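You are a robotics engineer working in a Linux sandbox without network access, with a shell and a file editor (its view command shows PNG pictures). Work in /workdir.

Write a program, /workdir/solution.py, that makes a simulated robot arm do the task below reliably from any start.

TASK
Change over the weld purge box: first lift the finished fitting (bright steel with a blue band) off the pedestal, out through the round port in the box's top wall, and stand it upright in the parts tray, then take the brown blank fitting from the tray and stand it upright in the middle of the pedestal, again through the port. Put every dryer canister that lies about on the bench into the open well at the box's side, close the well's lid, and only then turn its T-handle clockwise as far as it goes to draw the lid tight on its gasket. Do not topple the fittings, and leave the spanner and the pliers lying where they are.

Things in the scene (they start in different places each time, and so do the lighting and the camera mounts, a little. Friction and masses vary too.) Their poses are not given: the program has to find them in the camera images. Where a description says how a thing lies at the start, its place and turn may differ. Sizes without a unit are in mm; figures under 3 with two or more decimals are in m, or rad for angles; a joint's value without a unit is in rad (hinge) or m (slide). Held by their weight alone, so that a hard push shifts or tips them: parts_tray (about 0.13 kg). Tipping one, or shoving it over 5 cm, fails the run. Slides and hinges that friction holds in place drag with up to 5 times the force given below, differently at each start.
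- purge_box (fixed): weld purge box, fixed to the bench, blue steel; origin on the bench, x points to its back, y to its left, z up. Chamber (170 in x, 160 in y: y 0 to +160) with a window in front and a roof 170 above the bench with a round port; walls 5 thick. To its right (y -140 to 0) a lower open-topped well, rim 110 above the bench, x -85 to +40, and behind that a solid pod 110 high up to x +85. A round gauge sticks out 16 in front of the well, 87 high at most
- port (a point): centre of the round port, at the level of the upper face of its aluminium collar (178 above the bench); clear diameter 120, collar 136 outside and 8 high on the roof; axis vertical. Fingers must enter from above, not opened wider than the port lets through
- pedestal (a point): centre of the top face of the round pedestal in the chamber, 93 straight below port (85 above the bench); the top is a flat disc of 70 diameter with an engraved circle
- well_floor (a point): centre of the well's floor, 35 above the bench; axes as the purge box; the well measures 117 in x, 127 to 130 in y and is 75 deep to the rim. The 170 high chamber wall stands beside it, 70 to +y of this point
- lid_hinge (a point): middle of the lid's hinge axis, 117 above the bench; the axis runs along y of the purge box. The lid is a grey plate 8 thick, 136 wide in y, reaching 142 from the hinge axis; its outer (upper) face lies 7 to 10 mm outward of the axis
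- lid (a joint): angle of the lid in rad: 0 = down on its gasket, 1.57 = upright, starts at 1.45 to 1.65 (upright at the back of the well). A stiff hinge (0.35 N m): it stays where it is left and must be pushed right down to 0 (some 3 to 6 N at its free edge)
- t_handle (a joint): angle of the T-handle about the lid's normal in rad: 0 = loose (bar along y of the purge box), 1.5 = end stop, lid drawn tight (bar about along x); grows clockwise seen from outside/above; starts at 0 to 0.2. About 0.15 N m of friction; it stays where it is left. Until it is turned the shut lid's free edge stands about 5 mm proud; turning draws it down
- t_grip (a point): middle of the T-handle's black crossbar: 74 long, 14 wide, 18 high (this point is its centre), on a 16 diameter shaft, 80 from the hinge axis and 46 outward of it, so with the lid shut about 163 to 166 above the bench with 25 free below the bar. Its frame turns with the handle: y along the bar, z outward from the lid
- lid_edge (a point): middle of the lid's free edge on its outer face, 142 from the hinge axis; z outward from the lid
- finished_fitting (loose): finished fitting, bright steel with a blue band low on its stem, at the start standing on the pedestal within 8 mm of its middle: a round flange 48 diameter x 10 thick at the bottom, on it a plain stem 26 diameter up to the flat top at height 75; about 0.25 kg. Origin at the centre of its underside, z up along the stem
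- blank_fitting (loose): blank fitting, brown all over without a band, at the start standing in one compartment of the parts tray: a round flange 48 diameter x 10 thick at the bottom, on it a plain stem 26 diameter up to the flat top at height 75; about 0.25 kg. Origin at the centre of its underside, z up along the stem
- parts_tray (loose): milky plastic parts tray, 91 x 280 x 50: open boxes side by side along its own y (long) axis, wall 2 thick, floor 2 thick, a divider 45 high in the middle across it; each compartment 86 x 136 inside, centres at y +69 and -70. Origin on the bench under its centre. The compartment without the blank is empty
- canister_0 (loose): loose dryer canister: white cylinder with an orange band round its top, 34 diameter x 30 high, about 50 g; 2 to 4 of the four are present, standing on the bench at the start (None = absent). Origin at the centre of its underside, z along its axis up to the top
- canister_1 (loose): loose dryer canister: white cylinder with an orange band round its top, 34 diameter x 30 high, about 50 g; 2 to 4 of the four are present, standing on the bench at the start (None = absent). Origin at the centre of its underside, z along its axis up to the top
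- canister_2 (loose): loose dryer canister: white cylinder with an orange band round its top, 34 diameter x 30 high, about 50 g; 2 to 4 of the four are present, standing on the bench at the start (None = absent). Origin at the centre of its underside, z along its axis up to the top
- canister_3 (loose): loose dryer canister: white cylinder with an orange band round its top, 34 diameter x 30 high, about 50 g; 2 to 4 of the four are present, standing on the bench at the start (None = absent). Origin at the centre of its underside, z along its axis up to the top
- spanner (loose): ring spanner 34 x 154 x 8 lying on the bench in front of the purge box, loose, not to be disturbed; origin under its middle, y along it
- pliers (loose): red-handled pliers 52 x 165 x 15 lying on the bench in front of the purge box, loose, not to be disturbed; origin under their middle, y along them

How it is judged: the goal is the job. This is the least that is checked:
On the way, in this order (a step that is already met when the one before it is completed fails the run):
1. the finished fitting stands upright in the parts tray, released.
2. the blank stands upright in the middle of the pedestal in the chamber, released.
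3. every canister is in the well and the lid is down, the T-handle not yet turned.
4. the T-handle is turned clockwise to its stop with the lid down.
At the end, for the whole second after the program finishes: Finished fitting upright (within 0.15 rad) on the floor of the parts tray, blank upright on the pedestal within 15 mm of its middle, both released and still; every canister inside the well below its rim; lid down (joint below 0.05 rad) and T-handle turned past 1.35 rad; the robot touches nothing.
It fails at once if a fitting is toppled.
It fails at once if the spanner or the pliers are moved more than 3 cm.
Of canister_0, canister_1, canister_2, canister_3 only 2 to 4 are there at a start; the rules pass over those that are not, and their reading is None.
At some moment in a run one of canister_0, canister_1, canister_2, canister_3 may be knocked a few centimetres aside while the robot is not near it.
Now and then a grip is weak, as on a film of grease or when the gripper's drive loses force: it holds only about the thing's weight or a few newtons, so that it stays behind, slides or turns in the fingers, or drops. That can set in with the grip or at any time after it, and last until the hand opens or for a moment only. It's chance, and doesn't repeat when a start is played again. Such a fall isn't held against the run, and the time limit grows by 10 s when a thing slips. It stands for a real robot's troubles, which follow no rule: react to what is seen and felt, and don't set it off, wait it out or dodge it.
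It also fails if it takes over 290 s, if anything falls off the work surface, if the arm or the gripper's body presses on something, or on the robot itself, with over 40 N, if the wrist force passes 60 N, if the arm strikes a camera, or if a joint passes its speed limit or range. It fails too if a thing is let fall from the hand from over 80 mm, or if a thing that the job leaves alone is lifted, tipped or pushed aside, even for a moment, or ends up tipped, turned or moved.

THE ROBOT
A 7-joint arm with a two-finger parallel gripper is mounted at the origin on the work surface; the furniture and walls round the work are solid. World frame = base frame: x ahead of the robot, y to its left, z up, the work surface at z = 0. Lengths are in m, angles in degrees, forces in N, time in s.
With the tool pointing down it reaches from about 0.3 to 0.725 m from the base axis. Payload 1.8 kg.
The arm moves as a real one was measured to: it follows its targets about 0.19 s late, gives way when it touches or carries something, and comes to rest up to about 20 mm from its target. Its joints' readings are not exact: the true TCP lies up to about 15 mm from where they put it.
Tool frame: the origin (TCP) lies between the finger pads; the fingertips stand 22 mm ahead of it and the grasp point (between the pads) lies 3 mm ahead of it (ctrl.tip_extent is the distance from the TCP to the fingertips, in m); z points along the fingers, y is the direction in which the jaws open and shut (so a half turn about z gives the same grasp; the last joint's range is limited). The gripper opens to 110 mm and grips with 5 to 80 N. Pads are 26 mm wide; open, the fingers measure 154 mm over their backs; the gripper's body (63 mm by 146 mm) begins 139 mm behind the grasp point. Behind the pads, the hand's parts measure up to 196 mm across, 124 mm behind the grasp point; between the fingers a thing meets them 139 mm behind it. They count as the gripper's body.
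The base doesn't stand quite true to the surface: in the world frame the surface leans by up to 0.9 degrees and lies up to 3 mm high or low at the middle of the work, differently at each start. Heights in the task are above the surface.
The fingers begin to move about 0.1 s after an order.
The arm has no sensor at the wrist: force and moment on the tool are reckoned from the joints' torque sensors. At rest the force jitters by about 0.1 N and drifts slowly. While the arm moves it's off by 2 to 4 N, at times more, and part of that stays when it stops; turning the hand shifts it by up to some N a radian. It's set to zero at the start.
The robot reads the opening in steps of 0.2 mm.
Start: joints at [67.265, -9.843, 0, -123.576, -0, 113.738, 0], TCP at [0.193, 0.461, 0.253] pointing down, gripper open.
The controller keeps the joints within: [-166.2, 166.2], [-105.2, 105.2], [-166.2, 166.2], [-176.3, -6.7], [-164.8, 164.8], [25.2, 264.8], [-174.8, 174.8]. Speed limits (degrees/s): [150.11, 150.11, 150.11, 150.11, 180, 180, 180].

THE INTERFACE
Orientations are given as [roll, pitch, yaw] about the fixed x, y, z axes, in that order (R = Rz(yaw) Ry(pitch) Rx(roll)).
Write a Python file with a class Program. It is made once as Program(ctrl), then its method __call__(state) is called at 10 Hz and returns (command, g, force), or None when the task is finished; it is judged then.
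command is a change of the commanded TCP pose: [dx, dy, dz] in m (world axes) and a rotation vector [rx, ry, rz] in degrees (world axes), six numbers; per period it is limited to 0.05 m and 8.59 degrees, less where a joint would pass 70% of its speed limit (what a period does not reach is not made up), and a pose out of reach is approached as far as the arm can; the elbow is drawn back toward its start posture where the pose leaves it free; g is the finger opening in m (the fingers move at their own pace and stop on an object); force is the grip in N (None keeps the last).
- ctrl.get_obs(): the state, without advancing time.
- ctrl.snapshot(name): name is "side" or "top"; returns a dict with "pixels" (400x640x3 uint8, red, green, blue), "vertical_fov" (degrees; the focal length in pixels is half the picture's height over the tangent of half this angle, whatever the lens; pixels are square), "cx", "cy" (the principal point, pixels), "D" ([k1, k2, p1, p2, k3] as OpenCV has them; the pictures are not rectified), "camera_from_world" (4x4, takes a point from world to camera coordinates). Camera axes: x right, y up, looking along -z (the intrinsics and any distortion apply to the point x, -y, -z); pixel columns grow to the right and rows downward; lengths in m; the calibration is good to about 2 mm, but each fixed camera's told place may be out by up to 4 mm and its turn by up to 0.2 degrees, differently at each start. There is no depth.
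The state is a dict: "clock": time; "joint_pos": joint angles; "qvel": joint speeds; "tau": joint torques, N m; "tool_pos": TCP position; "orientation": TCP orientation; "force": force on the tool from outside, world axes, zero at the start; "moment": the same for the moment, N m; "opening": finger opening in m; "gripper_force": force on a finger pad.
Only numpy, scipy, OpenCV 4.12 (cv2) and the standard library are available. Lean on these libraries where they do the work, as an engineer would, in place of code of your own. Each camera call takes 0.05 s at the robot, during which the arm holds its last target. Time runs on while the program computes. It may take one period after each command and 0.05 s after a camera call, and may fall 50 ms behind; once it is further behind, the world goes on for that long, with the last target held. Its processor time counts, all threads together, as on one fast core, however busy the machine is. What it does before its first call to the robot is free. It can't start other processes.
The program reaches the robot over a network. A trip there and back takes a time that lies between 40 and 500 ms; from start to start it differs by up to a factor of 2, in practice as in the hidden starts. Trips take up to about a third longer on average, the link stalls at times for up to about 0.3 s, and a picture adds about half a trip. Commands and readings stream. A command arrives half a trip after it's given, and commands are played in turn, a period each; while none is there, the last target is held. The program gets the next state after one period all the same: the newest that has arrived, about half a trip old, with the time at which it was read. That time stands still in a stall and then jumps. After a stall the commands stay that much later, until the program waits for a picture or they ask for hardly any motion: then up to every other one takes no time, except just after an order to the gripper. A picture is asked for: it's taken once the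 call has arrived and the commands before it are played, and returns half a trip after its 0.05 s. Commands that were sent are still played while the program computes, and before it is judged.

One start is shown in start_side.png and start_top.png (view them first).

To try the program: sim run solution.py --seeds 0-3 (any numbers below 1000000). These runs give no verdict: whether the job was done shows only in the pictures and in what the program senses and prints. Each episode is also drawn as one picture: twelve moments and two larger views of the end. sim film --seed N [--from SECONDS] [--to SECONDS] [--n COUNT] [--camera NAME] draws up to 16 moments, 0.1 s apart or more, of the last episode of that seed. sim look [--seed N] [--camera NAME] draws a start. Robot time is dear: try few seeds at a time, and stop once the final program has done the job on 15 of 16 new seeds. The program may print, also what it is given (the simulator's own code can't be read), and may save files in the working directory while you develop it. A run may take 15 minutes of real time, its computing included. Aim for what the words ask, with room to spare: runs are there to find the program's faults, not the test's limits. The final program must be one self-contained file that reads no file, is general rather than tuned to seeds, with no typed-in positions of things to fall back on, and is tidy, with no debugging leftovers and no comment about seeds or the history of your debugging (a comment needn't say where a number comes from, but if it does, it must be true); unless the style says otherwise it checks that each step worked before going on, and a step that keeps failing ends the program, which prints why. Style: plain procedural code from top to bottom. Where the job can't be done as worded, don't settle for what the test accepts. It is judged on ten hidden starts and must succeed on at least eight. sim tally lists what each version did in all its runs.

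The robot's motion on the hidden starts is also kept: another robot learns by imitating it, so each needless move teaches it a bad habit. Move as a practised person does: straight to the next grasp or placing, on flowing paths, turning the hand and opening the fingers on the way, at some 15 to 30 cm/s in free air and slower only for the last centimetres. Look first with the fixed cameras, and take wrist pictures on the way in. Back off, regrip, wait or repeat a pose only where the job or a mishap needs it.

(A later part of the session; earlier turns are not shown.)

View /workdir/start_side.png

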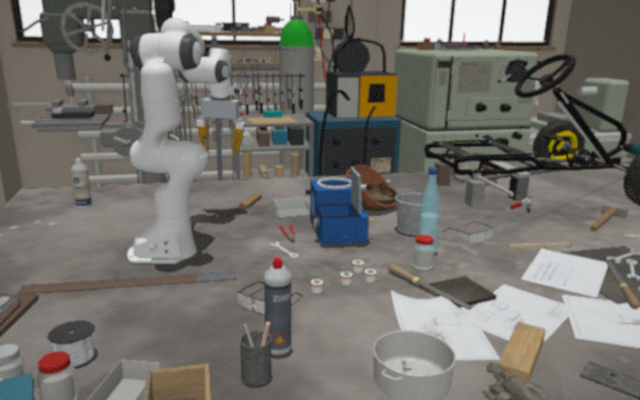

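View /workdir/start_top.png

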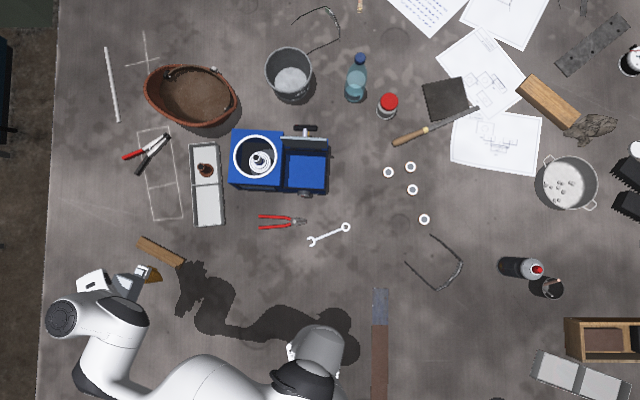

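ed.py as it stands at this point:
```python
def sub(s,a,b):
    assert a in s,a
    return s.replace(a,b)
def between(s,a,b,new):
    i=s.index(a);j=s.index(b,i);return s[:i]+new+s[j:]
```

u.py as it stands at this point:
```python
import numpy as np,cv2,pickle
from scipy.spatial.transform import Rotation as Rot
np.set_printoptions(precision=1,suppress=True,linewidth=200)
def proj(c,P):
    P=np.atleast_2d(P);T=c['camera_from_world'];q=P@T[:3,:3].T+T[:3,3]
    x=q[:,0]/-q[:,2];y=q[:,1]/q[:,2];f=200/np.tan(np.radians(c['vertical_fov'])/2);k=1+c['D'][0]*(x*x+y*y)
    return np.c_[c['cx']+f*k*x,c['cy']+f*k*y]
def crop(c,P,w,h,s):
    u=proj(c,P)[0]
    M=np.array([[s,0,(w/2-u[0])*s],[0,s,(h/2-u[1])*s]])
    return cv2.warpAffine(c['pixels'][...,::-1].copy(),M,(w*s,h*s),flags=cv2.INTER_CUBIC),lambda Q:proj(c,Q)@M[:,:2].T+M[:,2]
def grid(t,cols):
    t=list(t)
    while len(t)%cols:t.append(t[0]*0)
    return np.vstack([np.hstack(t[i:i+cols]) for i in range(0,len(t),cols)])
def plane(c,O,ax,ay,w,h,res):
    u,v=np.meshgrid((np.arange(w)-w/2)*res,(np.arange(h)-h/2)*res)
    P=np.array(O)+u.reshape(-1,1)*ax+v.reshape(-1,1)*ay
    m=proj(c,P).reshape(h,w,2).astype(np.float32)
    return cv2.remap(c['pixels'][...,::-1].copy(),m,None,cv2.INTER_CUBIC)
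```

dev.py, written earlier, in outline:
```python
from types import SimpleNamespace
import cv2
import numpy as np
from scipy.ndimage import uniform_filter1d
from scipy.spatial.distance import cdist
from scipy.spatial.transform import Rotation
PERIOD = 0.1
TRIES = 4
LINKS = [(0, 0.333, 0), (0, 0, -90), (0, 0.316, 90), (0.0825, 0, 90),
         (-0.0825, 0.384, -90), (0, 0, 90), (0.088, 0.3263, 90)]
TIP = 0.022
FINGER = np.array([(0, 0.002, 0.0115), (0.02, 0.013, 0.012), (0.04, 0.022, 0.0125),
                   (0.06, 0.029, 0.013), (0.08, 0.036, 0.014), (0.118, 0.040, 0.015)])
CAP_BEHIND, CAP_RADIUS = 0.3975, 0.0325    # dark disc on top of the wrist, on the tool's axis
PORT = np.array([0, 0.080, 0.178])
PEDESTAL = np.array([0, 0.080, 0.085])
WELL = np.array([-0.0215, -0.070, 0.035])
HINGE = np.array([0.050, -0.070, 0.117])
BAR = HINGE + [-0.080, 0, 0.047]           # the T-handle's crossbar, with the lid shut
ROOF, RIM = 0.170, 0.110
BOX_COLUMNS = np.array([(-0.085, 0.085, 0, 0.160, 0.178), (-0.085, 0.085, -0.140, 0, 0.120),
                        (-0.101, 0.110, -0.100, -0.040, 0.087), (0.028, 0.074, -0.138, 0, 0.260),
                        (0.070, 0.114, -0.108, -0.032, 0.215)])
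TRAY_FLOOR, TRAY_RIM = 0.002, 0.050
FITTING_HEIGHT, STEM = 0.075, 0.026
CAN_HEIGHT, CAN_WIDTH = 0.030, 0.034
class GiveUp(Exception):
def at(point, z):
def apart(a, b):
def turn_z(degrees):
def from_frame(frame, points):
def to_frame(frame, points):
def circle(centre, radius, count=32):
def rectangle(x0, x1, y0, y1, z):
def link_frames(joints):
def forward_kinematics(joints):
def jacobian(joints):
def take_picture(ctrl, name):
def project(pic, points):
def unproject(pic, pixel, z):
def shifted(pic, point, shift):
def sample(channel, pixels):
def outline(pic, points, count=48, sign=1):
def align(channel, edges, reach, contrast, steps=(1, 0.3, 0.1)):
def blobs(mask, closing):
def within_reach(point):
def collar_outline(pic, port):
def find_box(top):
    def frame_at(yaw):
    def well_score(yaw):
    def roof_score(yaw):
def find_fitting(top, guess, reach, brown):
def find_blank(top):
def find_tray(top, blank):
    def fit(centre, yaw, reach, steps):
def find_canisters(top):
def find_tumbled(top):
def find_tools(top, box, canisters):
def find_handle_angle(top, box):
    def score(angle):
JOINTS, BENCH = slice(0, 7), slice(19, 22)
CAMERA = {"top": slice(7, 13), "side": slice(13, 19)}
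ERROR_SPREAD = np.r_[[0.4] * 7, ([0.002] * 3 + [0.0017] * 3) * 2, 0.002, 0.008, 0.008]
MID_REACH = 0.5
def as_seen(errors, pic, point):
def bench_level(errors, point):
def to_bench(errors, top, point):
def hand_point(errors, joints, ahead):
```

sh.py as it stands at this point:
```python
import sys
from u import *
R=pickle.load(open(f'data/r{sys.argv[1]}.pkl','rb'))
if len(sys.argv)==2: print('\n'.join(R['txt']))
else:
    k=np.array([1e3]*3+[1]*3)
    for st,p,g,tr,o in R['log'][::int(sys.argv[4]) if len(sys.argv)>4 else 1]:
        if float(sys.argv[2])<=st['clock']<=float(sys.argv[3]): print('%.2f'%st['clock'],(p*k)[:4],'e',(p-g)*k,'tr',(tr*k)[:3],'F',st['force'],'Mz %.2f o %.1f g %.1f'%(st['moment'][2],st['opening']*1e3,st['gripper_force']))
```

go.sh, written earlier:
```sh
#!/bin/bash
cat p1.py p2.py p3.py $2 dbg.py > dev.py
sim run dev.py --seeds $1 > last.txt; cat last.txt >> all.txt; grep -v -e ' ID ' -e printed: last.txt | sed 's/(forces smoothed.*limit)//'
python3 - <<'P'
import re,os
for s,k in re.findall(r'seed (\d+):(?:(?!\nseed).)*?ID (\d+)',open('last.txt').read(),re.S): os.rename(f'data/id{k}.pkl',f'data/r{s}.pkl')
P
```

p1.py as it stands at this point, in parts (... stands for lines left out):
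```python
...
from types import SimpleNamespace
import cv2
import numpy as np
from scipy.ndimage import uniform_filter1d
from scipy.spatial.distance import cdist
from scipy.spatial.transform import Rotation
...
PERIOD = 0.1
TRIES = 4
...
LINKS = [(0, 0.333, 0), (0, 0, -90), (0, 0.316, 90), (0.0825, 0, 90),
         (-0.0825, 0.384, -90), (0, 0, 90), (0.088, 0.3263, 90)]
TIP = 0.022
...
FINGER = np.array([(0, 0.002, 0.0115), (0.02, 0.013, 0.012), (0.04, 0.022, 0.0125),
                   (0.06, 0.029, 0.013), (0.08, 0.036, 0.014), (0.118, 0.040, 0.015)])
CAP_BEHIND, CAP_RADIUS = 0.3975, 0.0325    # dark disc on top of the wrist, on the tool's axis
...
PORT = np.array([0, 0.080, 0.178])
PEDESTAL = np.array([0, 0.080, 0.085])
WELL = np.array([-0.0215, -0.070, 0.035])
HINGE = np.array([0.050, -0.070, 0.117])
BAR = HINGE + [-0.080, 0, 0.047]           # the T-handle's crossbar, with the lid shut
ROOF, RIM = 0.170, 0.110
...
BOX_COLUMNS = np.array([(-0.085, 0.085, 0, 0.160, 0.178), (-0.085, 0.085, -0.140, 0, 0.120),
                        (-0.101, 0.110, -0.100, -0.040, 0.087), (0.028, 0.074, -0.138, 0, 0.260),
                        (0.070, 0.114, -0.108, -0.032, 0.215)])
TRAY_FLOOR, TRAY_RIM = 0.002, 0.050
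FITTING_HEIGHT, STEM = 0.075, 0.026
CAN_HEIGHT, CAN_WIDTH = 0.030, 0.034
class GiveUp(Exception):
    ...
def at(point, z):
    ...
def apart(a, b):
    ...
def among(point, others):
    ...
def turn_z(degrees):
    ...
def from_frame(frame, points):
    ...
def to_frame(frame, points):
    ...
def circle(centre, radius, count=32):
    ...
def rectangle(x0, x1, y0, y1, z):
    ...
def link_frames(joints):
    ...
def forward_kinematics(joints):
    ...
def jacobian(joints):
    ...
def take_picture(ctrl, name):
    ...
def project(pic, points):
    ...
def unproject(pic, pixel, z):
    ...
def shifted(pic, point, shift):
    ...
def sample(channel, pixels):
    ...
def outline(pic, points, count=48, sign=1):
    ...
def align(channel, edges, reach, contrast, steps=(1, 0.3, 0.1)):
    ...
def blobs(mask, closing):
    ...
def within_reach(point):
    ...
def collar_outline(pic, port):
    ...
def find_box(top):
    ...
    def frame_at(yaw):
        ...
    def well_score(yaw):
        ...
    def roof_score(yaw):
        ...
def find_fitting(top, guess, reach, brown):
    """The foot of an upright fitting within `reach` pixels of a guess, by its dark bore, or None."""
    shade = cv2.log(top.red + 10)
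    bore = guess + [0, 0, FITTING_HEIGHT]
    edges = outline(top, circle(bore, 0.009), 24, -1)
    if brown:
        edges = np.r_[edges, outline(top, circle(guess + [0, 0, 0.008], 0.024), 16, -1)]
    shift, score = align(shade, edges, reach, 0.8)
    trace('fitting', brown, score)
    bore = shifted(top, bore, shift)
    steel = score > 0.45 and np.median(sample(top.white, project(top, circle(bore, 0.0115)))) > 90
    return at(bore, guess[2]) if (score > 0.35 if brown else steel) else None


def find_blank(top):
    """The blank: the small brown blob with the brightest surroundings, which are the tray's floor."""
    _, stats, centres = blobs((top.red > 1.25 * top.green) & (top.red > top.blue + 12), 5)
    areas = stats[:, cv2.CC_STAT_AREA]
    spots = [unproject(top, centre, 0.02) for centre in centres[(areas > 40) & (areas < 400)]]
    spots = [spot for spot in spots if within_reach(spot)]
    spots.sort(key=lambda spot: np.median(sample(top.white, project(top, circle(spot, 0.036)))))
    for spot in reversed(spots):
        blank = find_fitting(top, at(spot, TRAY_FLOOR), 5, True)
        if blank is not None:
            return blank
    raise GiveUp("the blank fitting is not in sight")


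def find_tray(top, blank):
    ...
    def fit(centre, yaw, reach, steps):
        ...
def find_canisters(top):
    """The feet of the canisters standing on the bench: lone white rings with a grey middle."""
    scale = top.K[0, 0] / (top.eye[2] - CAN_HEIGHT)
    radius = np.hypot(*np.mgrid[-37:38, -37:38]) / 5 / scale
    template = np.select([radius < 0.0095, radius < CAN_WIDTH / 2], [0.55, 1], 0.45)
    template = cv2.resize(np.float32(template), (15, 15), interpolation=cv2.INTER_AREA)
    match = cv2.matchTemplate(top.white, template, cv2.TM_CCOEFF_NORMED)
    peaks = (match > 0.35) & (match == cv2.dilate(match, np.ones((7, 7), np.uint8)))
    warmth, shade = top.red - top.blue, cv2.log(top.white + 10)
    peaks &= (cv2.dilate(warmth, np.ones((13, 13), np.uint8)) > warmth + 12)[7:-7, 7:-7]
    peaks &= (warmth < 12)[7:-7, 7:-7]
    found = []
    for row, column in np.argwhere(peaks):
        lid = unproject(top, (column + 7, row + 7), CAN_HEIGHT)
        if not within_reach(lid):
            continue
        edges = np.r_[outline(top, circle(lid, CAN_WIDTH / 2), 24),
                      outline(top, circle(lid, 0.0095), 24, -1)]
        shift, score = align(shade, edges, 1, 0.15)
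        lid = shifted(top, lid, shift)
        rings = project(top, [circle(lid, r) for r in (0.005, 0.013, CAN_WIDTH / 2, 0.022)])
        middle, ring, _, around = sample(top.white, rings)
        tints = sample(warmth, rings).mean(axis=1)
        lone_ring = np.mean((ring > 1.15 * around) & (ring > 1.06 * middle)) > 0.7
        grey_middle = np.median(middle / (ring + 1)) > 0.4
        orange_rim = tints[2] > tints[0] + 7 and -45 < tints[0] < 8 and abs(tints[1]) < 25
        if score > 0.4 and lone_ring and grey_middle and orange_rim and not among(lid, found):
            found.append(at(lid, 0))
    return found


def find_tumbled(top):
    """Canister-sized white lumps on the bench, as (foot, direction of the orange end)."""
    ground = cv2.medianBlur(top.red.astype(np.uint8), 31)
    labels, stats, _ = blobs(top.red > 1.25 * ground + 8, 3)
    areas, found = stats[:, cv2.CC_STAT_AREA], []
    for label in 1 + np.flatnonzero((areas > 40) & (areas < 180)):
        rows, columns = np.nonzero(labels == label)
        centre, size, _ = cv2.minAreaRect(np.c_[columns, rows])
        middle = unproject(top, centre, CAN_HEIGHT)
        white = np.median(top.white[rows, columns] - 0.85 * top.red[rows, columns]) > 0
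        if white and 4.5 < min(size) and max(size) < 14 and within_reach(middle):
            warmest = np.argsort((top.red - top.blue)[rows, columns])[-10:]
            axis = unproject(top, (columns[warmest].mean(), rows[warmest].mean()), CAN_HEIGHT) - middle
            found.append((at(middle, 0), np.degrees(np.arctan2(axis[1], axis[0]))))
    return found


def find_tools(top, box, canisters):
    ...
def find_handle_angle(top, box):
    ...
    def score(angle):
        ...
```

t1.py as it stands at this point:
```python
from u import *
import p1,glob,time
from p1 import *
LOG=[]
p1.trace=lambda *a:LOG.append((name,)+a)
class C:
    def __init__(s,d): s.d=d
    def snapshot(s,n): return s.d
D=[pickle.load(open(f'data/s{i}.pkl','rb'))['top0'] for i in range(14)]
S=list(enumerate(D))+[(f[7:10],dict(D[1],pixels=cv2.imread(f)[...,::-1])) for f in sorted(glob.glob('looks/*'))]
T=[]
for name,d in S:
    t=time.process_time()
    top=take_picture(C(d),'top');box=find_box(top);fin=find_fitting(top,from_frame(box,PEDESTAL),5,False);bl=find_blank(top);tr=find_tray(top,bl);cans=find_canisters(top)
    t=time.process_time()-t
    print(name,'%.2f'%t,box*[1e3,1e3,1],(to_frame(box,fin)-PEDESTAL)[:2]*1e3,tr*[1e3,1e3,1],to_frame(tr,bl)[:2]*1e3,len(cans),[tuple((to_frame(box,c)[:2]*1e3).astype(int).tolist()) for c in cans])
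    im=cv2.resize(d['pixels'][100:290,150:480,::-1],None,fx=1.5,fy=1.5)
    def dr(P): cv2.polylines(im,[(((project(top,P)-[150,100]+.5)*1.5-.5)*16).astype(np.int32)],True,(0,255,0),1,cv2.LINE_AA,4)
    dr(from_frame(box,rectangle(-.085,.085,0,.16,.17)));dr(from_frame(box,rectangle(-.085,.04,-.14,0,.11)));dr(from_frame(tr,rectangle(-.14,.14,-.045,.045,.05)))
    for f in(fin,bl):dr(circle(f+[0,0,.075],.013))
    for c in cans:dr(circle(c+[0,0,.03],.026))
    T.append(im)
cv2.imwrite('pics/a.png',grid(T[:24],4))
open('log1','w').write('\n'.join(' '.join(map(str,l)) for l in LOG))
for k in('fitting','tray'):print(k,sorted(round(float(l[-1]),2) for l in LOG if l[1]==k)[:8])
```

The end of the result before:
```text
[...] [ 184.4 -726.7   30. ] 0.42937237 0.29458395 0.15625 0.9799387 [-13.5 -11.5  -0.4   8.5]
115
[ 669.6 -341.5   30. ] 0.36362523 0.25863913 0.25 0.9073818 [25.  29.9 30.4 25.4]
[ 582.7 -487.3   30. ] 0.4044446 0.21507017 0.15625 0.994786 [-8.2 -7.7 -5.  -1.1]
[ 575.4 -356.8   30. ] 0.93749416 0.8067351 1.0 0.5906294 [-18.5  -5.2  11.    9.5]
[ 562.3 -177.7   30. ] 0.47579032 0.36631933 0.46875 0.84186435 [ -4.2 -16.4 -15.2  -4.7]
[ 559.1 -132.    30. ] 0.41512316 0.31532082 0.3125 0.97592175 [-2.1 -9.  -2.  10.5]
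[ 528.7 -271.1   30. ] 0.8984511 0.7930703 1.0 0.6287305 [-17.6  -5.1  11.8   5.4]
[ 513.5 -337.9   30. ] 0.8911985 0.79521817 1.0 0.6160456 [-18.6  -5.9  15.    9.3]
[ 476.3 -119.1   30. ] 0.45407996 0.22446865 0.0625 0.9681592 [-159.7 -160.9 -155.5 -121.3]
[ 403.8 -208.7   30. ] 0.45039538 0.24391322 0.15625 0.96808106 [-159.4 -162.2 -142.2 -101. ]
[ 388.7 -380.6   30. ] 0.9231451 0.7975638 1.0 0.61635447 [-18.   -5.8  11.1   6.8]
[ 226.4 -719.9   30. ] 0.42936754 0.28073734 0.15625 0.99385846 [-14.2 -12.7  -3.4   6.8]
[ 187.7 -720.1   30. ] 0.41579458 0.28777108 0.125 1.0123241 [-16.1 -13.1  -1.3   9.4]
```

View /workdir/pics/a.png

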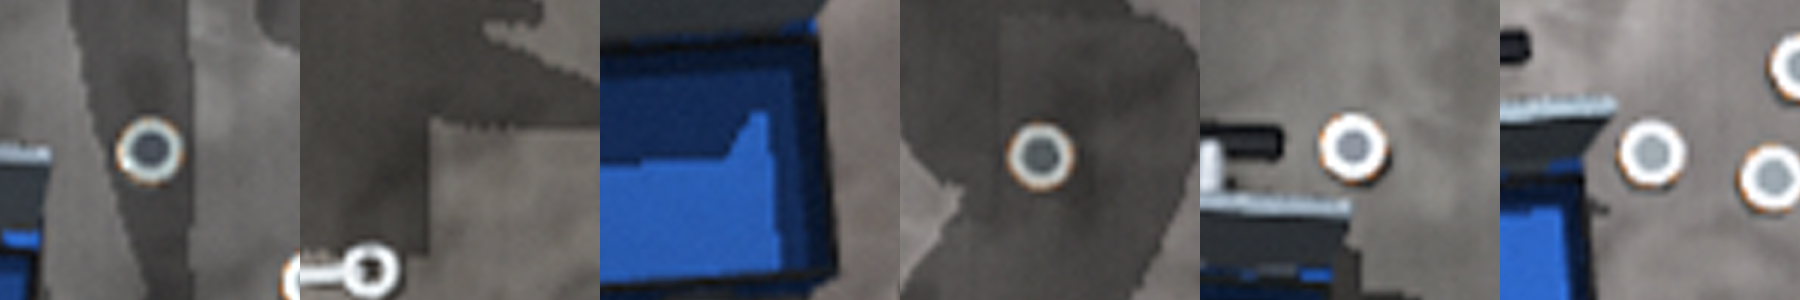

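```bash
cd /workdir; python3 - <<'E'
from ed import *
s=open('p1.py').read()
s=sub(s,'(ring + 1)) > 0.4','(ring + 1)) > 0.25');s=sub(s,'score > 0.4 and lone','score > 0.52 and lone')
s=sub(s,'''        if white and 4.5 <''','''        around = np.percentile(sample(top.red, project(top, circle(middle, 0.032))), 85)
        bright = np.median(top.red[rows, columns]) > 1.15 * around
        if white and bright and 4.5 <''')
open('p1.py','w').write(s)
E
python3 t2.py | cut -c1-120; ./go.sh 6,7,8,10 inj.py
```

```text
4 4 [] 4 [array([ 186.5, -753. ,    0. ])]
8 3 [] 3 [array([ 190.4, -753.6,    0. ])]
109 3 [] 3 [array([ 121.8, -759.7,    0. ])]
114 3 [] 3 [array([ 152.8, -754.3,    0. ])]
115 4 [] 4 [array([ 145.8, -764.5,    0. ])]
118 3 [] 3 [array([ 142.4, -730. ,    0. ])]
119 3 [] 3 [array([ 168.1, -737.8,    0. ])]
120 3 [] 3 [array([ 174.5, -723.8,    0. ])]
126 3 [] 3 [array([ 187.3, -746.3,    0. ])]
142 2 [] 2 [array([ 135.2, -729.7,    0. ])]
176 147 176 0.03970263400000018
data/r11.pkl 40.6083 old [ 335.  -186.1    0. ]
data/r11.pkl 62.05 old [ 335.  -186.1    0. ]
data/r11.pkl 72.6667 old [ 335.  -186.1    0. ]
['0.0 fitting True 0.5353835', '23.3 fitting True 0.21051936', '23.3 fitting True 0.12034254', '23.3 fitting True 0.0852
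seed 6: ran (10.3 s, 0.13 s of it while the program computed)
  peaks : {'wrist_N': 4.14, 'joint_speed': 0.27}
    6.2 INJECT a
    6.5 The grip has faded; taking a fresh hold.
    6.8 The finished fitting is not in the fingers; looking for it.
    8.5 Stopped: the finished fitting is not to be seen standing anywhere.
seed 7: ran (22.92 s, 0.14 s of it while the program computed)
  peaks : {'wrist_N': 9.74, 'joint_speed': 0.32}
    7.0 INJECT a
    7.2 The grip has faded; taking a fresh hold.
    17.8 INJECT b
    18.3 The grip has faded; taking a fresh hold.
    18.6 The blank fitting is not in the fingers; looking for it.
    21.1 Stopped: the blank fitting is not to be seen standing anywhere.
seed 8: ran (59.64 s, 0.14 s of it while the program computed)
  peaks : {'wrist_N': 18.05, 'joint_speed': 0.24}
    6.0 INJECT a
    6.2 The grip has faded; taking a fresh hold.
    17.3 INJECT b
    17.9 The grip has faded; taking a fresh hold.
    18.1 The blank fitting is not in the fingers; looking for it.
    23.7 The blank fitting is not in the fingers; looking for it.
    29.1 The blank fitting is not in the fingers; looking for it.
    34.2 The blank fitting is not in the fingers; looking for it.
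    39.5 The blank fitting is not in the fingers; looking for it.
    44.9 The blank fitting is not in the fingers; looking for it.
    50.2 The blank fitting is not in the fingers; looking for it.
    55.3 The blank fitting is not in the fingers; looking for it.
    57.7 Stopped: the blank fitting cannot be brought to its place.
seed 10: ran (19.37 s, 0.14 s of it while the program computed)
  peaks : {'wrist_N': 6.65, 'joint_speed': 0.27}
    6.2 INJECT a
    14.1 INJECT b
    14.5 The grip has faded; taking a fresh hold.
    14.9 The blank fitting is not in the fingers; looking for it.
    17.5 Stopped: the blank fitting is not to be seen standing anywhere.
seed 6 drawn, picture: /workdir/pics/film_36_6.png
seed 7 drawn, picture: /workdir/pics/film_36_7.png
seed 8 drawn, picture: /workdir/pics/film_36_8.png
seed 10 drawn, picture: /workdir/pics/film_36_10.png
4 run
```

```bash
cd /workdir; python3 - <<'E'
from u import *
from dev import from_frame
I=[]
for s in (6,7,8,10):
    R=pickle.load(open(f'data/r{s}.pkl','rb'));d=[d for t,n,d,_ in R['pics'] if n=='top' and t>6][0]
    I.append(crop(d,from_frame(R['tray'],[.03,0,.03]) if s>6 else from_frame(R['box'],[0,.08,.1]),90,90,5)[0]);print([l for l in R['txt'] if 'fitting T' in l or 'fitting F' in l][:9])
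cv2.imwrite('pics/a.png',grid(I,4))
E
python3 sh.py 10 13.9 15.6; python3 sh.py 8 22.4 24
```

View /workdir/pics/a.png

```text
['0.0 fitting False 0.6098489', '0.0 fitting True 0.5015903', '8.5 fitting False 0.23540898', '8.5 fitting False 0.23549648', '8.5 fitting False 0.022207936', '8.5 fitting False 0.43715474', '8.5 fitting False 0.43835723', '8.5 fitting False 0.27820948']
['0.0 fitting False 0.68342716', '0.0 fitting True 0.55760044', '21.1 fitting True 0.21045783', '21.1 fitting True 0.21087542', '21.1 fitting True 0.04888264', '21.1 fitting True 0.26863858', '21.1 fitting True 0.2685494', '21.1 fitting True 0.3347808']
['0.0 fitting False 0.68667275', '0.0 fitting True 0.5353835', '20.4 fitting True 0.13296282', '20.4 fitting True 0.18975337', '20.4 fitting True 0.08084209', '20.4 fitting True 0.31744364', '20.4 fitting True 0.3176876', '20.4 fitting True 0.38459796', '26.1 fitting True 0.3721645']
['0.0 fitting False 0.69292516', '0.0 fitting True 0.5117958', '17.5 fitting True 0.18664196', '17.5 fitting True 0.18713324', '17.5 fitting True 0.08168656', '17.5 fitting True 0.2752971', '17.5 fitting True 0.27572888', '17.5 fitting True 0.30458075']
14.00 [558.5 388.2  46.1  87.9] e [  0.6   1.2 -78.9  -0.1   0.3  -0.2] tr [-0.1 -0.3  3.2] F [-0.3 -1.1 -2.9] Mz -0.23 o 23.1 g 45.0
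14.09 [556.9 387.   51.9  88. ] e [ -1.1   0.  -91.1  -0.    0.5   0.1] tr [ 0.1 -0.3  3.2] F [-0.7 -0.8 -4.1] Mz -0.12 o 23.1 g 45.0
14.20 [556.2 386.6  66.8  88. ] e [ -1.8  -0.4 -94.2  -0.    0.7   0.3] tr [ 0.4 -0.3  3.2] F [-0.5 -0.3 -4.4] Mz -0.05 o 23.1 g 45.0
14.30 [556.9 387.1  86.8  88. ] e [ -1.    0.1 -92.2   0.    0.6   0.2] tr [ 0.6 -0.3  3.2] F [-1.5  0.6 -3.9] Mz -0.13 o 23.1 g 45.0
14.40 [557.7 387.5 109.3  88. ] e [ -0.2   0.5 -87.7   0.    0.5   0.1] tr [ 0.7 -0.4  3.2] F [-1.3 -0.4 -3.3] Mz -0.24 o 24.8 g 4.1
14.50 [558.6 387.9 132.3  88.1] e [  0.6   0.9 -62.9   0.1   0.3  -0.1] tr [ 0.5 -0.5  3.2] F [-1.1 -1.4 -0.3] Mz -0.32 o 41.9 g 0.0
14.59 [558.9 387.9 152.6  88.1] e [  0.9   0.9 -37.3   0.1   0.2  -0.2] tr [ 0.4 -0.7  3.2] F [-0.6 -1.  -0.6] Mz -0.22 o 44.5 g 0.0
14.70 [558.7 387.6 174.1  88.1] e [ 0.8  0.6 -6.8  0.1  0.1 -0.3] tr [ 0.2 -0.8  3.2] F [-1.   0.  -0.5] Mz -0.10 o 43.4 g 0.0
14.80 [558.6 387.4 191.6  88.1] e [ 0.6  0.4 23.2  0.1  0.1 -0.3] tr [ 0.1 -0.9  3.2] F [-0.9  0.5  0.4] Mz -0.03 o 13.4 g 0.0
14.90 [560.1 388.3 200.5  88.1] e [ 2.1  1.3 -1.8  0.1 -0.2 -0.7] tr [-0.3 -1.1  3.2] F [-0.5 -0.6  1. ] Mz -0.13 o 1.6 g 0.0
14.99 [559.6 387.7 199.   88.1] e [ 1.7  1.  -8.4  0.1 -0.1 -0.6] tr [-0.5 -1.2  3.5] F [-0.5 -0.2 -0.2] Mz -0.09 o 0.5 g 0.0
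15.10 [559.5 387.3 191.1  88.2] e [  2.3   5.4 -22.3   0.2  -0.   -0.5] tr [-0.8 -1.3  4.2] F [0.2 0.1 0.1] Mz 0.02 o 0.5 g 0.0
15.19 [560.3 387.6 180.2  88.1] e [  4.6  16.  -39.1   0.1  -0.   -0.5] tr [-1.2 -1.4  4.9] F [-0.2 -0.2 -2.9] Mz -0.11 o 1.0 g 0.0
15.30 [559.9 387.2 177.1  88.1] e [  6.6  31.4 -48.    0.1   0.1  -0.3] tr [-1.6 -1.4  5.6] F [-0.9 -0.4 -3.1] Mz -0.15 o 32.3 g 0.0
15.40 [561.3 388.1 188.   88.1] e [ 11.2  53.7 -41.2   0.1  -0.   -0.5] tr [-2.1 -1.6  6.3] F [-0.2 -0.4 -2. ] Mz -0.21 o 45.2 g 0.0
15.49 [560.8 386.6 200.5  88.2] e [ 14.8  78.8 -29.5   0.2  -0.1  -0.6] tr [-2.4 -1.6  6.3] F [-0.1 -0.  -1. ] Mz -0.16 o 46.7 g 0.0
15.60 [559.1 380.5 213.2  88.3] e [ 17.3 100.4 -16.8   0.3  -0.1  -0.5] tr [-2.5 -1.6  6.3] F [-1.1 -0.3 -0.7] Mz -0.26 o 47.0 g 0.0
22.46 [572.2  98.6 307.4  85.1] e [-32.4 -80.6   5.2  -1.9  -1.5  -0. ] tr [2.4 0.5 3.1] F [ 2.6  0.8 -1.5] Mz 0.13 o 47.0 g 0.0
22.56 [581.4 123.8 308.2  85.1] e [-27.9 -68.1  15.3  -1.9  -1.6   0. ] tr [2.4 0.5 3.1] F [ 2.6  0.4 -1.7] Mz 0.16 o 47.0 g 0.0
22.66 [590.4 149.  307.6  85.1] e [-21.6 -50.3  27.7  -1.9  -1.7   0. ] tr [2.4 0.5 3.1] F [ 2.  -0.4  0.4] Mz 0.18 o 47.0 g 0.0
22.75 [598.3 170.2 304.2  85.2] e [-14.6 -31.3  40.7  -1.8  -1.9  -0. ] tr [2.4 0.5 3.1] F [1.7 0.6 0.9] Mz 0.09 o 47.0 g 0.0
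22.85 [603.5 188.1 296.3  85.2] e [ -9.4 -13.4  50.8  -1.8  -1.9   0.3] tr [2.4 0.5 3.1] F [1.5 0.2 1.2] Mz 0.15 o 47.0 g 0.0
22.96 [608.6 200.9 283.3  85.2] e [-4.3 -0.6 55.8 -1.8 -2.   0.5] tr [2.4 0.5 3.1] F [ 0.6 -0.   1.3] Mz 0.11 o 47.0 g 0.0
23.06 [613.2 207.  268.1  85.2] e [ 0.4  5.5 57.2 -1.8 -2.   0.6] tr [2.4 0.1 3.1] F [1.  1.7 1.2] Mz 0.01 o 47.0 g 0.0
23.16 [616.8 208.8 250.   85.2] e [ 3.9  7.3 53.5 -1.8 -2.   0.7] tr [ 1.9 -0.4  3.1] F [2.5 1.1 0.9] Mz 0.08 o 47.0 g 0.0
23.26 [618.1 209.2 230.7  85.1] e [ 5.2  7.7 46.4 -1.9 -1.9  0.8] tr [ 1.2 -1.1  3.1] F [ 2.8 -0.1 -0.5] Mz 0.16 o 47.0 g 0.0
23.36 [618.  209.1 212.6  85.1] e [ 5.1  7.6 38.3 -1.9 -1.9  0.9] tr [ 0.5 -1.8  3.1] F [ 2.   0.8 -1.2] Mz 0.06 o 47.0 g 0.0
23.46 [617.  208.8 197.   85. ] e [ 4.2  7.3 30.5 -2.  -1.8  1. ] tr [-0.3 -2.5  3.1] F [ 1.7 -0.2 -0.9] Mz 0.11 o 47.0 g 0.0
23.55 [615.9 208.4 185.4  84.9] e [ 3.   6.9 25.8 -2.1 -1.8  1. ] tr [-0.8 -3.2  3.1] F [ 2.1 -0.9 -1.3] Mz 0.18 o 47.0 g 0.0
23.66 [615.5 208.2 175.8  84.9] e [-0.   0.  -1.8 -0.  -1.8  0.9] tr [-0.8 -3.2  3.1] F [-3.4 -1.6 15.2] Mz 0.12 o 47.0 g 10.2
23.75 [615.4 208.1 177.4  84.9] e [-0.2 -0.1 -5.7  0.  -1.9  0.7] tr [-0.8 -3.2  2.8] F [-0.8 -0.6  5.4] Mz 0.10 o 47.0 g 2.4
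23.86 [615.7 208.2 176.2  84.9] e [  0.2   0.  -15.8   0.   -2.    0.5] tr [-0.8 -3.2  2.8] F [-3.  -0.9 11.3] Mz 0.11 o 47.0 g 6.8
23.96 [616.1 208.9 178.4  84.4] e [  0.6   0.8 -26.2  -0.5  -2.1   0.3] tr [-0.9 -3.4  2.8] F [ 1.3 -1.1  0.3] Mz 0.15 o 47.0 g 0.2
```

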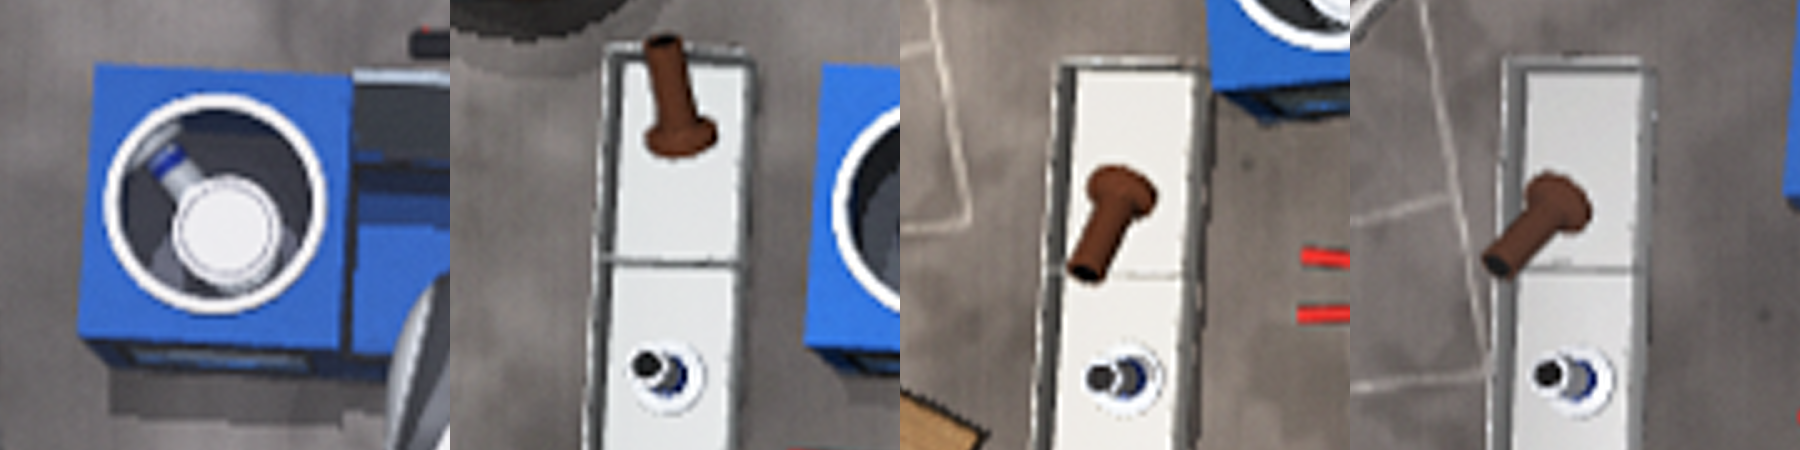

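```bash
cd /workdir; python3 - <<'E'
from ed import *
s=open('p1.py').read()
s=between(s,"    steel = score","def find_blank",'''    if brown:
        flange = project(top, circle(at(bore, guess[2] + 0.01), 0.019))
        found = score > 0.34 and np.mean(sample(top.red - 1.25 * top.green, flange) > 0) > 0.25
    else:
        found = score > 0.45 and np.median(sample(top.white, project(top, circle(bore, 0.0115)))) > 80
    return at(bore, guess[2]) if found else None


''')
open('p1.py','w').write(s)
E
cat > mk.py <<'E'
import re
s=''.join(open(f).read() for f in('p1.py','p2.py','p3.py'))
s=re.sub(r'(?m)^\s*trace\(.*\n','',s);s=re.sub(r'\n{4,}','\n\n\n',s);assert 'trace' not in s
open('solution.py','w').write(s)
E
python3 mk.py; sed -i "s/^for k in('fitting','tray')/for k in('fitting',)/" t1.py; python3 t1.py | tail -2; python3 - <<'E'
from u import *
from solution import *
class C:
    def __init__(s,d): s.d=d
    def snapshot(s,n): return s.d
for s in (0,1,2,3,4,5,9,11):
    R=pickle.load(open(f'data/r{s}.pkl','rb'));o=''
    for t,n,d,st in R['pics']:
        if n=='top' and st['tool_pos'][2]<.045:
            top=take_picture(C(d),'top');b=find_fitting(top,from_frame(R['box'],PEDESTAL),6,True);f=find_fitting(top,from_frame(R['tray'],[-.07,0,.002]),6,False)
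            print(s,np.mean(sample(top.red-1.25*top.green,project(top,circle(b+[0,0,.01],.019)))>0),np.median(sample(top.white,project(top,circle(f+[0,0,.075],.0115)))))
import glob
D=pickle.load(open('data/s1.pkl','rb'))['top0'];A=[]
for fn in glob.glob('looks/*'):
    top=take_picture(C(dict(D,pixels=cv2.imread(fn)[...,::-1])),'top');b=find_blank(top);f=find_fitting(top,from_frame(find_box(top),PEDESTAL),5,False)
    A.append((100*np.mean(sample(top.red-1.25*top.green,project(top,circle(b+[0,0,.01],.019)))>0),np.median(sample(top.white,project(top,circle(f+[0,0,.075],.0115))))))
print(np.sort(A,0)[:4])
E
sed -n '/^# -* motion/,/^# -* step 3/p' solution.py; wc -l solution.py
```

```bash
cd /workdir; sim run solution.py --seeds 200-207 | sed 's/(forces smoothed.*limit)//' | tee fin1.txt
```

```text
147 0.10 [495.8  63.4   0.9] [ 2.7 -1.9] [472.2 344.9  -6. ] [92.  -6.5] 2 [(26, -456), (-8, -356)]
fitting [0.42, 0.45, 0.46, 0.46, 0.46, 0.47, 0.47, 0.47]
0 1.0 242.32538
1 0.90625 233.5458
2 0.84375 236.92596
3 0.875 236.87106
4 0.875 240.44229
5 0.875 244.67632
9 0.875 235.4073
11 0.96875 212.73459
[[ 59.4 201.4]
 [ 71.9 201.6]
 [ 75.  202.7]
 [ 75.  204.2]]
# ---------------------------------------------------------------- motion
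# A pose is (x, y, z) of the fingertips and (yaw, pitch, roll) away from pointing straight down.

FAST, BRISK, GENTLE, CREEP = 0.28, 0.18, 0.07, 0.035        # m/s
TURN_RATE = 80.0                        # degrees/s
BLEND = 0.5                             # s over which corners and speed changes are spread
HISTORY = 7                             # periods within which the readings catch up with a goal
SAG = 0.004
TRIM_GAIN = 0.18
TRIM_STEP = np.array([0.004] * 3 + [0.5, 0.1, 0.1])
TRIM_LIMIT = np.array([0.025] * 3 + [4.0] * 3)
# Per joint: how much later than the first it follows (s), and its dead band from friction (degrees).
JOINT_LAG = np.array([0, 0.052, 0, 0.057, 0.03, 0.06, 0.01])
JOINT_PLAY = np.array([0, 0.07, 0, 0.19, 0.95, 0.9, 1.3])
PLAY_TRAVEL = 1.1                       # degrees of travel over which the friction builds up
ELBOW_PULL = 0.06                       # rate per period at which the controller draws joint 3 to 0
BUMP_FORCE, TOUCH_FORCE = 12.0, 4.0


def pose_at(point, z, yaw, pitch=0.0):
    return np.array([point[0], point[1], z, yaw, pitch, 0.0])


def attitude(pose):
    return Rotation.from_euler("ZYX", pose[3:] + [0, 0, 180], degrees=True)


def limited(vector, length):
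    return vector * length / max(np.linalg.norm(vector), length)


def sense(bot):
    """Work out the hand's pose, and how far the arm's own reading is off it."""
    joints = bot.state["joint_pos"]
    position, axes = forward_kinematics(joints + bot.errors[JOINTS])
    tip = to_bench(bot.errors, bot.top, position + TIP * axes[:, 2])
    bot.pose = np.r_[tip, Rotation.from_matrix(axes * [1, -1, -1]).as_euler("ZYX", degrees=True)]
    bot.misread = hand_point(0 * bot.errors, joints, TIP) - tip


def lead(bot, goal):
    """The shift and turn to add to a command so that the joints' lag and friction cancel."""
    last, rates = bot.goals[-1], jacobian(bot.state["joint_pos"])
    turn = (attitude(goal) * attitude(last).inv()).as_rotvec(degrees=True)
    pull = -ELBOW_PULL * bot.state["joint_pos"] * np.eye(7)[2]
    step = pull + np.linalg.pinv(rates) @ (np.r_[(goal - last)[:3], turn] - rates @ pull)
    step = np.clip(step, -9, 9)
    bot.friction = np.clip(bot.friction + step / PLAY_TRAVEL, -1, 1)
    return rates @ (JOINT_PLAY * bot.friction + JOINT_LAG * step / PERIOD)


def tick(bot, goal, trim=True):
    """One period toward a pose. In free air the trim takes up what error remains."""
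    if trim:
        recent = np.array(bot.goals[-HISTORY:-1])
        error = np.clip(bot.pose, recent.min(axis=0), recent.max(axis=0)) - bot.pose
        gain = TRIM_GAIN / (1 + (apart(recent[0], recent[-1]) / 0.04) ** 2)
        bot.trim = np.clip(bot.trim + gain * np.clip(error, -TRIM_STEP, TRIM_STEP), -TRIM_LIMIT, TRIM_LIMIT)
    ahead, trimmed = lead(bot, goal), goal + bot.trim
    bot.goals.append(goal)
    position = trimmed[:3] + bot.misread - attitude(trimmed).apply([0, 0, TIP]) + ahead[:3]
    rotation = Rotation.from_rotvec(ahead[3:], degrees=True) * attitude(trimmed)
    shift = limited(position - bot.position, 0.045)
    turn = limited((rotation * bot.rotation.inv()).as_rotvec(degrees=True), 8.5)
    bot.position = bot.position + shift
    bot.rotation = Rotation.from_rotvec(turn, degrees=True) * bot.rotation
    yield np.r_[shift, turn], bot.opening, bot.grip
    bot.forces.append(bot.state["force"])
    sense(bot)


def restart_from(bot, pose):
    bot.goals += [pose] * HISTORY


def halt(bot):
    """Take the goal back to where the hand is."""
    restart_from(bot, np.r_[bot.pose[:4], bot.goals[-1][4:]])


def blend(start, legs):
    """Poses, one per period, along legs of (pose, speed) with rounded corners and soft ends."""
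    poses, times = [start], [0.0]
    for pose, speed in legs:
        change = pose - poses[-1]
        times.append(times[-1] + max(np.linalg.norm(change[:3]) / speed,
                                     np.abs(change[3:]).max() / TURN_RATE, 1e-3))
        poses.append(pose)
    fine = np.arange(-BLEND / 2, times[-1] + BLEND / 2 + PERIOD, PERIOD / 5)
    path = np.array([np.interp(fine, times, values) for values in np.array(poses).T]).T
    return uniform_filter1d(path, round(5 * BLEND / PERIOD), axis=0, mode="nearest")[5::5]


def move(bot, legs, holding=None, touch_below=None, jaws=None, slack=0.004):
    """Follow legs of (pose, speed); returns "arrived", "touched", "bumped", "weak" or "lost".

    holding: width of the thing in the fingers; "weak" means the grip faded before the hand left
    the spot. touch_below: height under which a light push from below ends the move.
    jaws: (height, opening), set once the fingertips are above that height.
    """
    start, faded = bot.goals[-1], 0
    path = blend(start, legs)
    for count, goal in enumerate(list(path) + [path[-1]] * 10):
        if count >= len(path) and np.abs(bot.pose - goal)[:3].max() < slack:
            break
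        if jaws and bot.pose[2] > jaws[0]:
            bot.opening = jaws[1]
        yield from tick(bot, goal)
        if holding:
            faded = faded + 1 if bot.state["gripper_force"] < 0.6 * bot.grip else 0
            if bot.state["opening"] < 0.5 * holding:
                restart_from(bot, np.r_[goal[:2], max(goal[2], bot.pose[2]), goal[3:]])
                return "lost"
            if faded >= 2 and apart(goal, start) < 0.02 and apart(path[-1], start) > 0.06:
                return "weak"
        force, before = bot.forces[-1], np.median(bot.forces[-9:-2], axis=0)
        if touch_below and bot.pose[2] < touch_below and apart(bot.pose, path[-1]) < 0.015:
            if force[2] - before[2] > TOUCH_FORCE:
                restart_from(bot, np.r_[goal[:2], bot.pose[2], goal[3:]])
                return "touched"
        # Early in a move a fading force is only the last contact letting go.
        letting_go = count < 12 and np.linalg.norm(force) < np.linalg.norm(before) + 8
        if np.linalg.norm(force - before) > BUMP_FORCE and count > 3 and not letting_go:
            halt(bot)
            return "bumped"
    return "arrived"


def set_jaws(bot, opening, grip):
    """Open or close the fingers, wait until they stand, and return their opening."""
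    bot.opening, bot.grip = opening, grip
    first = bot.state
    for _ in range(15):
        last = bot.state
        yield from tick(bot, bot.goals[-1], trim=False)
        now = bot.state
        begun = abs(now["opening"] - first["opening"]) > 0.002
        stopped = now["clock"] > last["clock"] + 0.05 and abs(now["opening"] - last["opening"]) < 0.001
        if abs(now["opening"] - opening) < 0.002 or (begun and stopped):
            break
    return bot.state["opening"]


def regrip(bot, grasp, width):
    """Put a weakly held thing back where it was grasped and take a fresh hold of it."""
    print("The grip has faded; taking a fresh hold.")
    here = bot.goals[-1]
    legs = [(np.r_[grasp[:2], height, grasp[3:]], BRISK)
            for height in (here[2], min(here[2], grasp[2] + 0.03))] + [(grasp, GENTLE)]
    if (yield from move(bot, legs, holding=width, touch_below=grasp[2] + 0.04)) in ("lost", "bumped"):
        return False
    yield from set_jaws(bot, width + 0.016, bot.grip)
    if bot.pose[2] > grasp[2] + 0.005:
        yield from move(bot, [(grasp, GENTLE)], touch_below=grasp[2] + 0.04)
    return (yield from take_hold(bot, width, bot.grip))


def take_hold(bot, width, grip):
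    """Close the fingers; True if a thing of about this width is between the (yielding) pads."""
    opening = yield from set_jaws(bot, 0, grip)
    return 0.55 * width < opening < width + 0.005


def calibrate_here(bot, fingers=True):
    """Sight the standing hand, without moving it; returns the top picture."""
    top = take_picture(bot.ctrl, "top")
    bot.state = bot.ctrl.get_obs()
    sense(bot)
    before = bot.misread
    sight_wrist(bot, top)
    if fingers:
        side = take_picture(bot.ctrl, "side")
        bot.state = bot.ctrl.get_obs()
        sight_fingers(bot, side)
    sense(bot)
    restart_from(bot, bot.goals[-1] + np.r_[before - bot.misread, 0, 0, 0])
    return top


def over_the_top(bot, end, least):
    """Legs up from where the hand is and across to above a pose, clear of the box."""
    here = bot.goals[-1]
    x, y, _ = to_frame(bot.box, np.linspace(here[:3], end[:3], 40)).T[:, :, None]
    x0, x1, y0, y1, top = BOX_COLUMNS.T
    near = np.max([x0 - x, x - x1, y0 - y, y - y1], axis=0).min(axis=0) < 0.04
    height = max([least, *(top[near] + 0.05)])
    return [(pose_at(here, height, *here[3:5]), BRISK), (pose_at(end, height, *end[3:5]), FAST)]


def stand_back_and_look(bot, side):
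    """Take the arm to the box's left (+1) or right (-1), out of the top camera's way."""
    lookout = pose_at(from_frame(bot.box, [-0.10, 0.19 * side, 0]), 0, bot.goals[-1][3])
    for _ in range(2):
        if (yield from move(bot, over_the_top(bot, lookout, 0.23), slack=0.03)) == "arrived":
            return take_picture(bot.ctrl, "top")
    raise GiveUp("the hand is caught on something")


# ---------------------------------------------------------------- step 0: survey

def survey(bot):
    """Find everything in the first pictures, and start the calibration and the motion."""
    bot.top, side = take_picture(bot.ctrl, "top"), take_picture(bot.ctrl, "side")
    bot.state = bot.ctrl.get_obs()
    bot.box = find_box(bot.top)
    finished = find_fitting(bot.top, from_frame(bot.box, PEDESTAL), 5, False)
    if finished is None:
        raise GiveUp("the finished fitting is not in sight")
    blank = find_blank(bot.top)
    bot.tray = find_tray(bot.top, blank)
    canisters = find_canisters(bot.top)
    bot.tools = find_tools(bot.top, bot.box, canisters)

    bot.errors, bot.covariance = 0 * ERROR_SPREAD, np.diag(ERROR_SPREAD ** 2)
    port = from_frame(bot.box, PORT)
    sight_landmark(bot, side, port, outline(side, np.r_[circle(port, 0.068), circle(at(port, ROOF), 0.068)]))
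    for canister in canisters:
        body = np.r_[circle(canister, CAN_WIDTH / 2), circle(at(canister, CAN_HEIGHT), CAN_WIDTH / 2)]
        edges = outline(side, body)
        sight_landmark(bot, side, at(canister, CAN_HEIGHT), edges[edges[:, 3] < 0.3])
    sight_wrist(bot, bot.top)
    sight_fingers(bot, side)

    sense(bot)
    bot.position = bot.state["tool_pos"]
    bot.rotation = Rotation.from_euler("xyz", bot.state["orientation"], degrees=True)
    bot.goals, bot.forces, bot.trim = [bot.pose] * HISTORY, [bot.state["force"]] * 9, np.zeros(6)
    bot.trim[2], bot.friction = SAG, np.zeros(7)
    bot.opening, bot.grip = STEM_OPEN, STEM_GRIP
    return finished, blank, canisters


# ---------------------------------------------------------------- steps 1 and 2: the fittings

STEM_OPEN, STEM_GRIP = 0.047, 45.0
STEM_HOLD = 0.042                       # the fingertips' height above a held fitting's foot
OVER_PORT = PORT[2] + 0.035


def in_chamber(bot, point):
    return apart(point, from_frame(bot.box, PORT)) < 0.06


def approach_port(bot, yaw):
    """Come in over the port, where both cameras see the hand next to the box."""
    port = from_frame(bot.box, PORT)
    if (yield from move(bot, [(pose_at(port, OVER_PORT, yaw), FAST)], slack=0.005)) != "arrived":
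        raise GiveUp("the way to the port is blocked")
    calibrate_here(bot)


def grasp_fitting(bot, foot, yaw):
    here, aim = bot.goals[-1], foot
    if in_chamber(bot, foot):
        # Share the fitting's offset between the room inside the jaws and the room in the port.
        jaw_axis = turn_z(yaw)[:, 1]
        aim = foot + 0.4 * jaw_axis * (jaw_axis @ (from_frame(bot.box, PORT) - foot))
    legs = [(pose_at(aim, foot[2] + FITTING_HEIGHT + 0.025, yaw), BRISK),
            (pose_at(aim, foot[2] + STEM_HOLD, yaw), GENTLE)]
    if apart(here, aim) > 0.03:
        legs = over_the_top(bot, legs[0][0], foot[2] + FITTING_HEIGHT + 0.05) + legs
    bot.opening = STEM_OPEN
    if (yield from move(bot, legs, touch_below=foot[2] + FITTING_HEIGHT + 0.01)) != "arrived":
        return False
    return (yield from take_hold(bot, STEM, STEM_GRIP))


def carry_fitting(bot, target, yaw):
    """Carry the held fitting over the collar and lower it until it is felt to stand."""
    here, stand = bot.goals[-1], target[2] + STEM_HOLD
    height = max(PORT[2] + STEM_HOLD, here[2]) + 0.055
    legs = [(pose_at(here, height, here[3]), BRISK),
            (pose_at(target, height, yaw), FAST),
            (pose_at(target, stand + 0.045, yaw), BRISK),
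            (pose_at(target, stand + 0.012, yaw), GENTLE),
            (pose_at(target, stand - 0.014, yaw), CREEP)]
    outcome = yield from move(bot, legs, holding=STEM, touch_below=stand + 0.04)
    return outcome


def refind_fitting(bot, top, places, brown):
    """Look for a fitting near the given places, on whatever it would stand on there."""
    for reach in (6, 20):
        for place in places:
            x, y, _ = to_frame(bot.box, at(place, 0))
            on_box = abs(x) < 0.085 and 0 < y < 0.160
            level = PEDESTAL[2] if in_chamber(bot, place) else ROOF if on_box else TRAY_FLOOR
            foot = find_fitting(top, at(place, level), reach, brown)
            if foot is not None:
                return foot
    return None


def transfer_fitting(bot, name, foot, target, tolerance, yaw):
    """Move a fitting from where it stands to the target, picking it up again if it gets away."""
    held = False
    for _ in range(2 * TRIES):
        if held or (yield from grasp_fitting(bot, foot, yaw)):
            grasp = bot.goals[-1]
            outcome = yield from carry_fitting(bot, target, yaw)
            if outcome in ("touched", "arrived"):
                yield from set_jaws(bot, STEM_OPEN, STEM_GRIP)
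                return
            held = outcome == "bumped" or outcome == "weak" and (yield from regrip(bot, grasp, STEM))
            if held:
                continue
        print(f"The {name} fitting is not in the fingers; looking for it.")
        last_held, bot.opening = bot.pose, STEM_OPEN
        top = yield from stand_back_and_look(bot, -1)
        foot = refind_fitting(bot, top, [last_held, foot, target], name == "blank")
        if foot is None:
            raise GiveUp(f"the {name} fitting is not to be seen standing anywhere")
        if apart(foot, target) < tolerance:
            return
    raise GiveUp(f"the {name} fitting cannot be brought to its place")


def confirm_fitting(bot, top, name, target, tolerance, yaw):
    """See that a fitting stands where it was put, and move it there if it stands off."""
    foot = find_fitting(top, target, 6, name == "blank")
    if foot is None or apart(foot, target) > tolerance:
        top = yield from stand_back_and_look(bot, -1)
        foot = refind_fitting(bot, top, [target], name == "blank")
        if foot is None:
            raise GiveUp(f"the {name} fitting is not standing where it was put")
        if apart(foot, target) > tolerance:
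            yield from transfer_fitting(bot, name, foot, target, tolerance, yaw)


# ---------------------------------------------------------------- step 3: canisters and lid
1049 solution.py
```

```text
seed 200: ran (65.21 s, 0.12 s of it while the program computed)
  peaks : {'wrist_N': 15.05, 'joint_speed': 0.45}
  printed:
    Done: the fittings are swapped, the canisters stowed, and the lid is drawn tight.
seed 201: ran (58.14 s, 0.12 s of it while the program computed)
  peaks : {'wrist_N': 12.79, 'joint_speed': 0.44}
  printed:
    Done: the fittings are swapped, the canisters stowed, and the lid is drawn tight.
seed 202: ran (48.0 s, 0.12 s of it while the program computed)
  peaks : {'wrist_N': 15.29, 'joint_speed': 0.44}
  printed:
    Done: the fittings are swapped, the canisters stowed, and the lid is drawn tight.
seed 203: ran (60.78 s, 0.13 s of it while the program computed)
  peaks : {'wrist_N': 14.94, 'joint_speed': 0.44}
  printed:
    The grip has faded; taking a fresh hold.
    Done: the fittings are swapped, the canisters stowed, and the lid is drawn tight.
seed 204: ran (48.18 s, 0.12 s of it while the program computed)
  peaks : {'wrist_N': 16.62, 'joint_speed': 0.44}
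  printed:
    Done: the fittings are swapped, the canisters stowed, and the lid is drawn tight.
seed 205: ran (57.23 s, 0.12 s of it while the program computed)
  peaks : {'wrist_N': 16.51, 'joint_speed': 0.44}
  printed:
    Done: the fittings are swapped, the canisters stowed, and the lid is drawn tight.
seed 206: ran (47.16 s, 0.11 s of it while the program computed)
  peaks : {'wrist_N': 11.1, 'joint_speed': 0.51}
  printed:
    Done: the fittings are swapped, the canisters stowed, and the lid is drawn tight.
seed 207: ran (48.23 s, 0.11 s of it while the program computed)
  peaks : {'wrist_N': 10.03, 'joint_speed': 0.44}
  printed:
    Done: the fittings are swapped, the canisters stowed, and the lid is drawn tight.
seed 200 drawn, picture: /workdir/pics/film_44_200.png
seed 201 drawn, picture: /workdir/pics/film_44_201.png
seed 202 drawn, picture: /workdir/pics/film_44_202.png
seed 203 drawn, picture: /workdir/pics/film_44_203.png
seed 204 drawn, picture: /workdir/pics/film_44_204.png
seed 205 drawn, picture: /workdir/pics/film_44_205.png
seed 206 drawn, picture: /workdir/pics/film_44_206.png
seed 207 drawn, picture: /workdir/pics/film_44_207.png
8 run
```

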